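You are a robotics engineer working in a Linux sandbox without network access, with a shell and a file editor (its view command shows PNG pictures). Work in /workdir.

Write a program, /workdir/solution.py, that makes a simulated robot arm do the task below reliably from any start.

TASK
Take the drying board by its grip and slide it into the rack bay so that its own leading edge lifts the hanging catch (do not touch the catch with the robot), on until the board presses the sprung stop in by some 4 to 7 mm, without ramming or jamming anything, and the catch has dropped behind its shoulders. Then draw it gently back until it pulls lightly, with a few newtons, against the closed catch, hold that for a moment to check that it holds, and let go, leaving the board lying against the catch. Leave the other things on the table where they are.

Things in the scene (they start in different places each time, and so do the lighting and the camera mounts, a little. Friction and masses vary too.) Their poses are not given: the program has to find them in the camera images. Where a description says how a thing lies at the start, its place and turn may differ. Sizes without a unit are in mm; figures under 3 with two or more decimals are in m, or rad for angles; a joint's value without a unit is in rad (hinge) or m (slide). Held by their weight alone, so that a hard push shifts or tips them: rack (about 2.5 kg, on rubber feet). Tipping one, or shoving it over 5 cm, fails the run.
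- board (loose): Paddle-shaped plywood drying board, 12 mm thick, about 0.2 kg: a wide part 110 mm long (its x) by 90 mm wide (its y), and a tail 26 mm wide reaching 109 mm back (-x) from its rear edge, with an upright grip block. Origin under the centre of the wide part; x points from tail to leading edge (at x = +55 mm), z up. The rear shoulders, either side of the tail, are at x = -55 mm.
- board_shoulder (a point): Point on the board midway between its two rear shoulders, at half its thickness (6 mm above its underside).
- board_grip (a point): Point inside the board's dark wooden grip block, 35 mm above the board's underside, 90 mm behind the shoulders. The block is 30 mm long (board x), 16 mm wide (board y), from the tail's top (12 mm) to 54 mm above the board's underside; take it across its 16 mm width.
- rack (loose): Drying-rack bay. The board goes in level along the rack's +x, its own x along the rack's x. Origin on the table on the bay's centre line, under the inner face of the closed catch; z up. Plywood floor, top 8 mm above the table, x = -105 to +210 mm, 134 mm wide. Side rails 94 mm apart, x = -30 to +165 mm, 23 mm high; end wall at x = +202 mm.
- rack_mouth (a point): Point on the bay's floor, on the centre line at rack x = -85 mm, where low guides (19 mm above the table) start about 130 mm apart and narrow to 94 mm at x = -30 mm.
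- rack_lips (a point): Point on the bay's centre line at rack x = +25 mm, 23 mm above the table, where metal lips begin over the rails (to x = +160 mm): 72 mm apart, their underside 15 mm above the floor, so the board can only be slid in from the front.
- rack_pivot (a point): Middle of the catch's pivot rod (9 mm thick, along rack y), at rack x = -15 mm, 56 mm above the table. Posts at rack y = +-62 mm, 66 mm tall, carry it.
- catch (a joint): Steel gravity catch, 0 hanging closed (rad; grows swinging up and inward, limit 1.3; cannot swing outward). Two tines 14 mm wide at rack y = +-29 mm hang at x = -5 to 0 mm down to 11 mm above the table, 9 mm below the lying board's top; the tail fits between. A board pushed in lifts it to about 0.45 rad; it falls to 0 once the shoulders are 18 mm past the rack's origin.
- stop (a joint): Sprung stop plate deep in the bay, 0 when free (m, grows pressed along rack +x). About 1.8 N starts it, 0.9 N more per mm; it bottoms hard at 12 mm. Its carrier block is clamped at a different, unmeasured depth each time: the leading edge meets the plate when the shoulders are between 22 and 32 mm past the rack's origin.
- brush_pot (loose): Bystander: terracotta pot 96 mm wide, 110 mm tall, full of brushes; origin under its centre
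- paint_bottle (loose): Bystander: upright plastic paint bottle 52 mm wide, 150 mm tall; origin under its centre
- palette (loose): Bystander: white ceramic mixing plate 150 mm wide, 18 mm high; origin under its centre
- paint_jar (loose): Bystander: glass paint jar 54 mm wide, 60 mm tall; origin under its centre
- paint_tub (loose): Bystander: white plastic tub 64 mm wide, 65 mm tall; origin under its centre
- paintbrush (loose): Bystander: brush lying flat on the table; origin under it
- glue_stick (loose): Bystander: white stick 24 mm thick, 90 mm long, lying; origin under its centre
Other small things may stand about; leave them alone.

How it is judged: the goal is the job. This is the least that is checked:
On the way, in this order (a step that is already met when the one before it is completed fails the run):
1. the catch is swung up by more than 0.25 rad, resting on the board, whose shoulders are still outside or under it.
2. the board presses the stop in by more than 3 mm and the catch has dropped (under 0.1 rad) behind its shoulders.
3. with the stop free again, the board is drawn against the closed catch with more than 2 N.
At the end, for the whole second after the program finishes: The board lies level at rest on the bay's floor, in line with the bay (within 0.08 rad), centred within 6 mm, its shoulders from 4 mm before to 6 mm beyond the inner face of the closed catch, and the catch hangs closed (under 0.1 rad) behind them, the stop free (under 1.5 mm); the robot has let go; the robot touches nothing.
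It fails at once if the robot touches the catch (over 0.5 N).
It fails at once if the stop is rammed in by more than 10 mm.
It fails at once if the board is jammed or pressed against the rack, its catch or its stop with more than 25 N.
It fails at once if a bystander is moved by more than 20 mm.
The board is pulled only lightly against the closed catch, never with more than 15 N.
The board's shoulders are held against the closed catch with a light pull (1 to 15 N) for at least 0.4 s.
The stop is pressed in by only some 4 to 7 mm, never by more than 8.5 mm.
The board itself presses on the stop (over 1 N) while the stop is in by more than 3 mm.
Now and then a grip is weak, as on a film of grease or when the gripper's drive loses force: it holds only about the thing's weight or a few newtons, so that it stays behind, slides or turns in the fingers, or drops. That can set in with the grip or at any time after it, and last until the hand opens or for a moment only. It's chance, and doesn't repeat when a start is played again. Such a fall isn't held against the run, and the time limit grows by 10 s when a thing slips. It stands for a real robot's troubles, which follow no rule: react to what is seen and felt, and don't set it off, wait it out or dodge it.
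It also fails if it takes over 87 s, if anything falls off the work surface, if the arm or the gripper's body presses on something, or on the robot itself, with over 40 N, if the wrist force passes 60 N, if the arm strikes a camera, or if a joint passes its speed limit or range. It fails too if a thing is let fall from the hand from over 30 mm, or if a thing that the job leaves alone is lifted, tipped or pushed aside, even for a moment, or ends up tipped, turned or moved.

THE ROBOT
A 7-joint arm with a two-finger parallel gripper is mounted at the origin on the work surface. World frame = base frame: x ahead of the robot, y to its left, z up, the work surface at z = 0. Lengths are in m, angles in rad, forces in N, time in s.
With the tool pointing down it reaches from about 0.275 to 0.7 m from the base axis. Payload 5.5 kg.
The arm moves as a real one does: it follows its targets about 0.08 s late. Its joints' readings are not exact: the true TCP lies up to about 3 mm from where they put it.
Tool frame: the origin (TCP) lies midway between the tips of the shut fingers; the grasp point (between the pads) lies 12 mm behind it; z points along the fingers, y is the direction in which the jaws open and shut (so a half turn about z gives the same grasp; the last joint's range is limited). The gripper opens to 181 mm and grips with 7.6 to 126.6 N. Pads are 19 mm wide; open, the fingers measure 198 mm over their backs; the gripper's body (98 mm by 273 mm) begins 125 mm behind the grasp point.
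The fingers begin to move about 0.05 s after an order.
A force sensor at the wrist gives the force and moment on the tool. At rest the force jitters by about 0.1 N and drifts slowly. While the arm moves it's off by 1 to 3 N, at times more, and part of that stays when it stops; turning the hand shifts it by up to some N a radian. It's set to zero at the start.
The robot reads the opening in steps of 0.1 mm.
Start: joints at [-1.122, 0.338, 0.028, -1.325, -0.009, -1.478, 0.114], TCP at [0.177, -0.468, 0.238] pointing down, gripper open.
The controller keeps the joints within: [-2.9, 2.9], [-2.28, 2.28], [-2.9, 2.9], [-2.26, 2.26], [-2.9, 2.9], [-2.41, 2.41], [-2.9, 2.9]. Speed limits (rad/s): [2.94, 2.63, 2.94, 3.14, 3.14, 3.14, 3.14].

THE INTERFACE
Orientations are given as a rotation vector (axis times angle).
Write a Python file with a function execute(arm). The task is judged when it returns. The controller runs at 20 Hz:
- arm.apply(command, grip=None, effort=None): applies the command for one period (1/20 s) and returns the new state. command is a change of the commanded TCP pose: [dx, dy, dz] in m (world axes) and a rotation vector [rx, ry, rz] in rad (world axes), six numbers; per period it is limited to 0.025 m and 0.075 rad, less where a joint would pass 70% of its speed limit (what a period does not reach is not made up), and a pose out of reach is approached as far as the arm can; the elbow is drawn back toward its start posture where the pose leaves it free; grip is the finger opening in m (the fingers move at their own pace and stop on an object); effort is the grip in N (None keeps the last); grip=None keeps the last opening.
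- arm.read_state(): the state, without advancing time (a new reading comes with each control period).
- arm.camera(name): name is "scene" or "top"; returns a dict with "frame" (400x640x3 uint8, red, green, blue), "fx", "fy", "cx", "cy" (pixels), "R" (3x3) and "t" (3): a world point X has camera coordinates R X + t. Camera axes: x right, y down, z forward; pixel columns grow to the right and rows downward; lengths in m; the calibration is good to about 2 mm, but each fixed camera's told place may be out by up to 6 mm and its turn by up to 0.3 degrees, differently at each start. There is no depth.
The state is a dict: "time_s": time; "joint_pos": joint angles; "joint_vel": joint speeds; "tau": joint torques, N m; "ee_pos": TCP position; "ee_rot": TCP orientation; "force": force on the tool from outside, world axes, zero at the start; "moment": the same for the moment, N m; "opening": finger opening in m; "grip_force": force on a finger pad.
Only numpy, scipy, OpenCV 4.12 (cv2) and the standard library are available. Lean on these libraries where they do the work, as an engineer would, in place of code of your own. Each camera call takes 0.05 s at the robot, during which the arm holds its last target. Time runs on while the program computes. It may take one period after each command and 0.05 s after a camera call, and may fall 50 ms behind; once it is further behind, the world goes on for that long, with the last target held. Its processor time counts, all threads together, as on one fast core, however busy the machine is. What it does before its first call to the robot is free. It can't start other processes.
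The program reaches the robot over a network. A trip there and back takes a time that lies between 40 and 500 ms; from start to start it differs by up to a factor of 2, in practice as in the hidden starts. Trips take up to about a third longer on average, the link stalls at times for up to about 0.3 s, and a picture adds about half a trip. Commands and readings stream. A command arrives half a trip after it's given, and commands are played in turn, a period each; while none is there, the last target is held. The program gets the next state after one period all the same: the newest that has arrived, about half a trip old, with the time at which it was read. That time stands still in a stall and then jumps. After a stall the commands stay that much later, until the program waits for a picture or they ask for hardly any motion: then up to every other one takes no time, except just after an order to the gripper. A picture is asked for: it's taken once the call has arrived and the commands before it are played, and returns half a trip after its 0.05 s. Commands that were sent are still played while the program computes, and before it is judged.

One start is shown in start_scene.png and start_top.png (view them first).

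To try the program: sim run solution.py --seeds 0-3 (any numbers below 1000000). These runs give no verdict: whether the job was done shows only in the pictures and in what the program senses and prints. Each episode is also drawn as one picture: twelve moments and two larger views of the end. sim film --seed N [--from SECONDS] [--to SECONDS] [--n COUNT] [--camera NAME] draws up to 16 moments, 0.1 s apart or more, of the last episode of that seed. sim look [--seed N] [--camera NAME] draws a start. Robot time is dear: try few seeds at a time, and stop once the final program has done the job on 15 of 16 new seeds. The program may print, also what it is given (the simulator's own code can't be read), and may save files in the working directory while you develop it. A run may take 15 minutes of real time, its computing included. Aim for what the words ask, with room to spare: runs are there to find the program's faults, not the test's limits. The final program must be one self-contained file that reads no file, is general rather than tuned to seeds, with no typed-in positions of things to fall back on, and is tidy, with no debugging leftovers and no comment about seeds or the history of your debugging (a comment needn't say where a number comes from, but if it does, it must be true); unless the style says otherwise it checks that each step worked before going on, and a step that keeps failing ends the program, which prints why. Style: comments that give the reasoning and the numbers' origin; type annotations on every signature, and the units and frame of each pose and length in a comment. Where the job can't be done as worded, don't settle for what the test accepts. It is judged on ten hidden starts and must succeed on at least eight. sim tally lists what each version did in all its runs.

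View /workdir/start_scene.png

View /workdir/start_top.png

```bash
cd /workdir; ls -la; sim --help; sim run --help; sim look --help; sim film --help; nproc; python3 -c "import cv2,scipy,numpy;print(cv2.__version__,scipy.__version__,numpy.__version__)"
```

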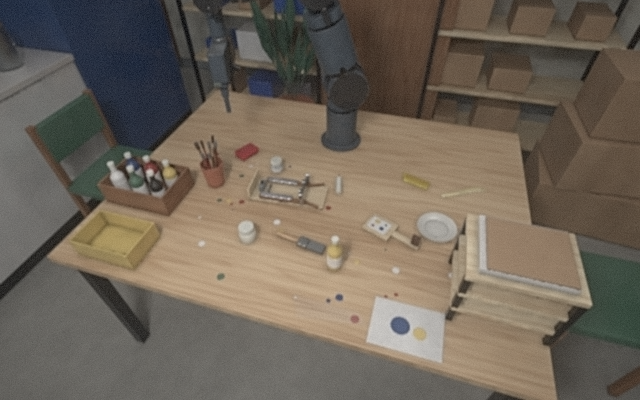

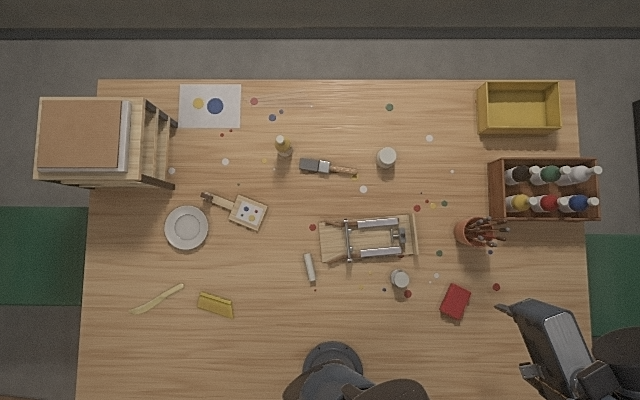

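```text
total 756
drwxr-xr-x  3 agent agent   4096 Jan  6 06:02 .
drwxr-xr-x 23 root  root    4096 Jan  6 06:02 ..
drwxr-xr-x  2 agent agent   4096 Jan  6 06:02 pics
-rw-r--r--  1 agent agent 384072 Jan  1  1970 start_scene.png
-rw-r--r--  1 agent agent 372800 Jan  1  1970 start_top.png
usage: sim [-h] {run,look,film,tally} ...

positional arguments:
  {run,look,film,tally}

options:
  -h, --help            show this help message and exit
usage: sim run [-h] [--seeds SEEDS] [--film] program

positional arguments:
  program

options:
  -h, --help     show this help message and exit
  --seeds SEEDS
  --film
usage: sim look [-h] [--seed SEED] [--camera CAMERA]

options:
  -h, --help       show this help message and exit
  --seed SEED
  --camera CAMERA
usage: sim film [-h] [--seed SEED] [--from START] [--to STOP] [--n N]
                [--camera CAMERA]

options:
  -h, --help       show this help message and exit
  --seed SEED
  --from START
  --to STOP
  --n N
  --camera CAMERA
4
4.12.0 1.16.1 2.3.5
```

```bash
cd /workdir; mkdir -p data; cat > grab.py <<'E'
import numpy as np, pickle, time, os
def execute(arm):
    s=arm.read_state()
    d={'state':s,'top':[],'scene':[]}
    for i in range(3):
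        for n in ('top','scene'):
            d[n].append(arm.camera(n))
    print(s, arm.read_state()['time_s'])
    for n in ('top','scene'):
        print({k:v for k,v in d[n][0].items() if k!='frame'})
    k=len(os.listdir('data'))
    pickle.dump(d,open('data/g%02d.pkl'%k,'wb'))
E
sim run grab.py --seeds 0-1; ls data pics; sim look --seed 2; sim tally
```

```text
seed 0: ran (2.21 s)
  peaks (forces smoothed over 0.04 s; joint_speed as a share of its limit): {'wrist_N': 0.04, 'joint_speed': 0.0}
  printed:
    {'time_s': 0.0, 'joint_pos': array([-1.12220705,  0.33867231,  0.02809569, -1.32553639, -0.0092038 ,
           -1.4785174 ,  0.11411325]), 'joint_vel': array([-0.00371222, -0.00157893, -0.00290225,  0.00022642,  0.00149618,
            0.00546038,  0.00083772]), 'tau': array([-3.69492142e-02, -5.50741288e+01, -3.32996241e+00,  2.57150528e+01,
           -1.74459833e+00, -9.74100930e-03,  3.25213551e-02]), 'ee_pos': array([ 0.17692534, -0.46734173,  0.23805283]), 'ee_rot': array([-2.58438033e+00,  1.78512355e+00,  1.26794131e-03]), 'force': array([0., 0., 0.]), 'moment': array([-0.00277708, -0.00179632, -0.00417716]), 'grip_force': 0.0, 'opening': 0.18079199999999998} 0.875
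    {'fx': 352.32246806058816, 'fy': 352.32246806058816, 'cx': 320.69591832084217, 'cy': 197.68201062617885, 'R': array([[-0.00735149, -0.99997078,  0.00209523],
           [-0.99690105,  0.00716478, -0.07833877],
           [ 0.07832147, -0.00266464, -0.99692459]]), 't': array([0.02690992, 0.56383804, 1.16062631])}
    {'fx': 362.3941482956235, 'fy': 362.3941482956235, 'cx': 317.54541740658243, 'cy': 202.92620442432522, 'R': array([[-0.32549562,  0.94551582,  0.00724165],
           [ 0.68877452,  0.24234507, -0.68327046],
           [-0.64779801, -0.21741368, -0.73012946]]), 't': array([ 0.13894295, -0.34556576,  1.79478871])}
seed 1: ran (2.02 s)
  peaks (forces smoothed over 0.04 s; joint_speed as a share of its limit): {'wrist_N': 0.04, 'joint_speed': 0.0}
  printed:
    {'time_s': 0.0, 'joint_pos': array([-1.12219851,  0.33868013,  0.02808379, -1.32554489, -0.00920139,
           -1.47849481,  0.11409637]), 'joint_vel': array([-0.00316483, -0.00018875,  0.00423956,  0.00346477,  0.00196606,
            0.00261898,  0.00191017]), 'tau': array([-3.22070188e-02, -5.50388424e+01, -3.31299893e+00,  2.57570573e+01,
           -1.71316562e+00,  3.81145498e-03,  3.19688644e-02]), 'ee_pos': array([ 0.17692683, -0.46734569,  0.23804636]), 'ee_rot': array([-2.58439621e+00,  1.78510772e+00,  1.26039014e-03]), 'force': array([0., 0., 0.]), 'moment': array([ 0.00412207, -0.0094311 ,  0.00279029]), 'grip_force': 0.0, 'opening': 0.18079199999999998} 0.7
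    {'fx': 352.32246806058816, 'fy': 352.32246806058816, 'cx': 320.69591832084217, 'cy': 197.68201062617885, 'R': array([[-2.01262873e-02, -9.99794298e-01, -2.50869837e-03],
           [-9.95909993e-01,  2.02690260e-02, -8.80480107e-02],
           [ 8.80807479e-02,  7.26358216e-04, -9.96113073e-01]]), 't': array([0.04872818, 0.55889864, 1.17747491])}
    {'fx': 362.3941482956235, 'fy': 362.3941482956235, 'cx': 317.54541740658243, 'cy': 202.92620442432522, 'R': array([[-0.29719595,  0.95479097,  0.00698353],
           [ 0.68920675,  0.21957845, -0.69049211],
           [-0.66080907, -0.20039836, -0.72330621]]), 't': array([ 0.11666773, -0.35436075,  1.77024687])}
2 run
data:
g00.pkl
g01.pkl

pics:
picture: /workdir/pics/look_1.png
version 1, grab.py: 2 runs, on seeds 0-1; peak wrist force 0 N, highest fall 0 mm, largest shift of a thing to be left alone 0 mm
The program as it stands hasn't run.
```

```bash
cd /workdir; sed -i '/print/d; /for n in (.top.,.scene.):$/{x;s/^/x/;/xx/{x;d};x}' grab.py; cat grab.py; sim run grab.py --seeds 2-11 | grep seed; cat > v.py <<'E'
import pickle,cv2,numpy as np,glob
ims=[]
for f in sorted(glob.glob('data/g*.pkl')):
    d=pickle.load(open(f,'rb')); ims.append(d['top'][0]['frame'][60:380,90:570,::-1])
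cv2.imwrite('a.png',np.vstack([np.hstack(ims[i:i+3]) for i in range(0,12,3)]))
E
python3 v.py
```

View /workdir/a.png

View /workdir/pics/look_1.png

```text
import numpy as np, pickle, time, os
def execute(arm):
    s=arm.read_state()
    d={'state':s,'top':[],'scene':[]}
    for i in range(3):
        for n in ('top','scene'):
            d[n].append(arm.camera(n))
    k=len(os.listdir('data'))
    pickle.dump(d,open('data/g%02d.pkl'%k,'wb'))
seed 2: ran (2.19 s)
seed 3: ran (1.98 s)
seed 4: ran (2.0 s)
seed 5: ran (2.27 s)
seed 6: ran (2.04 s)
seed 7: ran (2.07 s)
seed 8: ran (2.15 s)
seed 9: ran (1.99 s)
seed 10: ran (1.99 s)
seed 11: ran (1.98 s)
```

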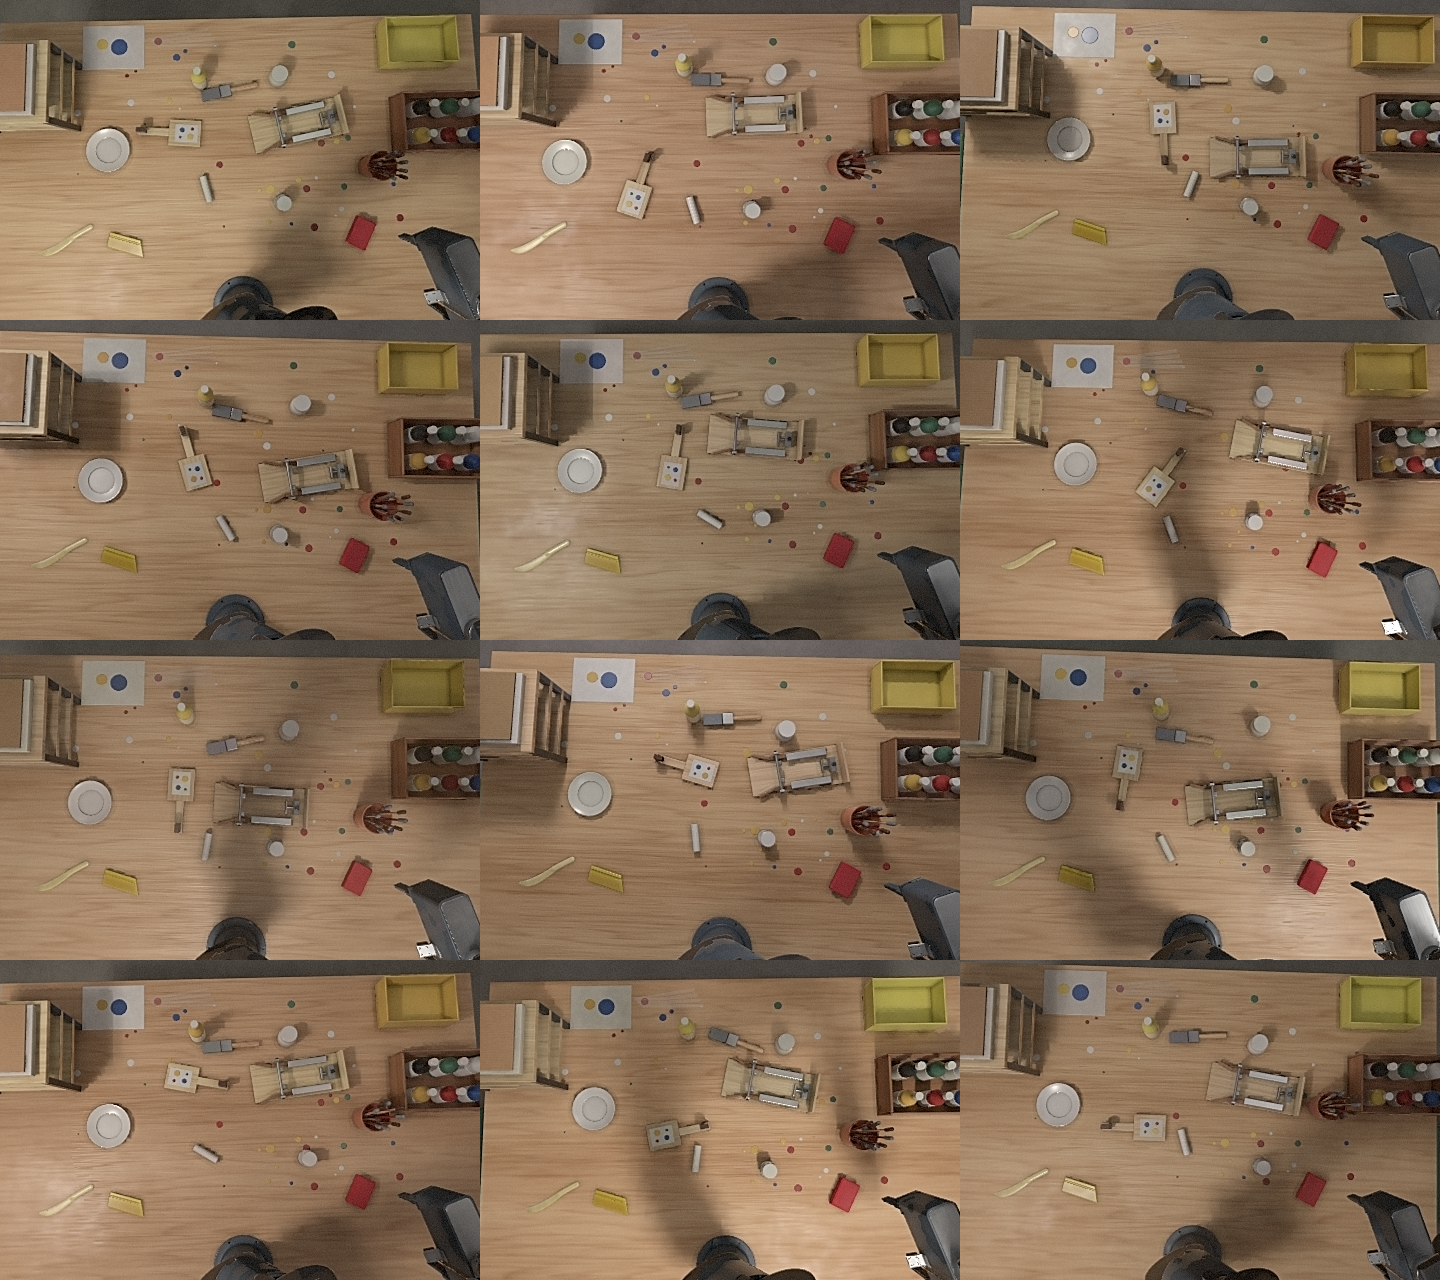

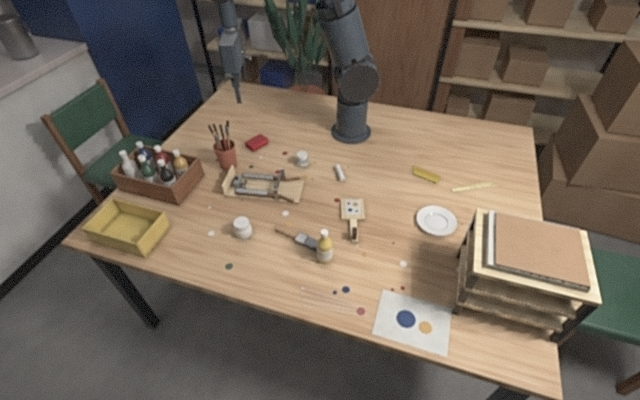

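```bash
cd /workdir; cat > v.py <<'E'
import pickle,cv2,numpy as np,glob,sys
def rect(c,img,z,x0,x1,y0,y1,res):
    # rows: -x, cols: -y
    X,Y=np.meshgrid(np.arange(x1,x0,-res),np.arange(y1,y0,-res),indexing='ij')
    P=np.stack([X,Y,np.full_like(X,z)],-1)@c['R'].T+c['t']
    return cv2.remap(img,(c['fx']*P[...,0]/P[...,2]+c['cx']).astype('f4'),(c['fy']*P[...,1]/P[...,2]+c['cy']).astype('f4'),cv2.INTER_CUBIC)
if __name__=='__main__':
  ims=[]
  for k in (0,7):
    d=pickle.load(open('data/g%02d.pkl'%k,'rb'))
    for n in ('top','scene'):
        img=np.mean([c['frame'] for c in d[n]],0).astype('f4')
        ims.append(rect(d[n][0],img,0.012,0.35,0.65,-0.35,0.45,0.0006)[...,::-1]*1.25)
  cv2.imwrite('a.png',np.vstack(ims))
E
python3 v.py
```

View /workdir/a.png

```text
[ WARN:0@0.614] global loadsave.cpp:1063 imwrite_ Unsupported depth image for selected encoder is fallbacked to CV_8U.
```

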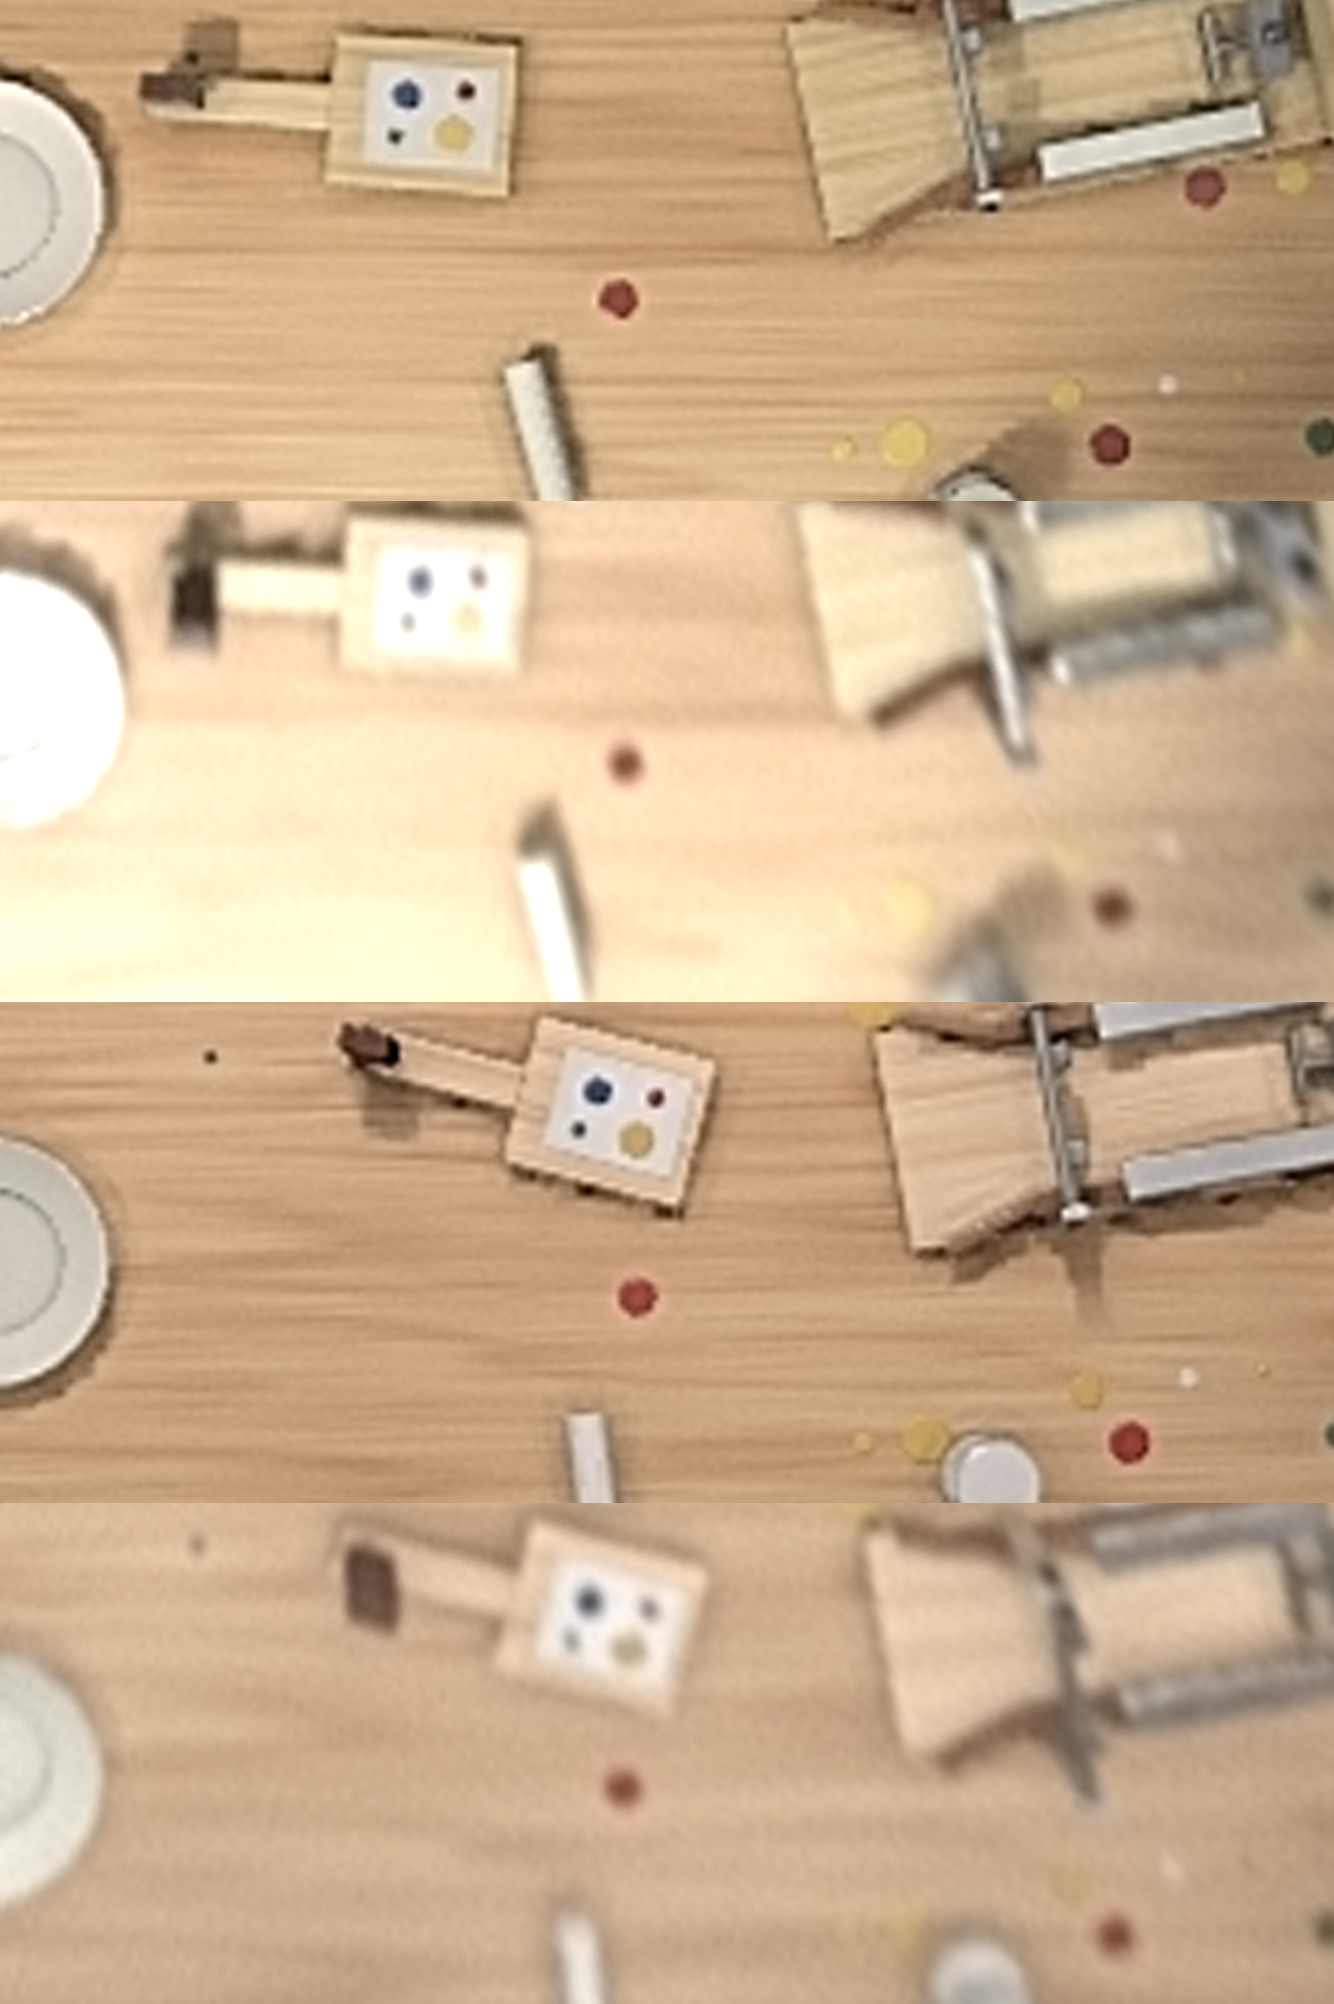

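```bash
cd /workdir; cat > v2.py <<'E'
from v import *
ims=[]
for k in (2,5,6,8,10):
    d=pickle.load(open('data/g%02d.pkl'%k,'rb'))
    img=np.mean([c['frame'] for c in d['top']],0).astype('f4')
    print(np.std(d['top'][0]['frame'][250:270,150:170].astype(float)-d['top'][1]['frame'][250:270,150:170],axis=(0,1))/1.41)
    r=rect(d['top'][0],img,0.012,0.3,0.75,-0.35,0.5,0.0012)
    r=np.maximum(r,0)+8
    g=np.log(r[...,2]/r[...,0]); g-=np.median(g)
    h=np.log(r[...,1]**2/r[...,0]/r[...,2]); h-=np.median(h)
    ims.append(np.hstack([r[...,::-1]*1.2,np.repeat((100+g*300)[...,None],3,2),np.repeat((128+h*600)[...,None],3,2)]))
cv2.imwrite('a.png',np.clip(np.vstack(ims),0,255).astype('u1'))
E
python3 v2.py
```

View /workdir/a.png

```text
[2.46455113 2.45260837 2.45213471]
[2.54336169 2.57601049 2.5563607 ]
[2.25595468 2.25309826 2.24361831]
[2.50716743 2.4801384  2.50136965]
[2.26245512 2.28379531 2.26719672]
```

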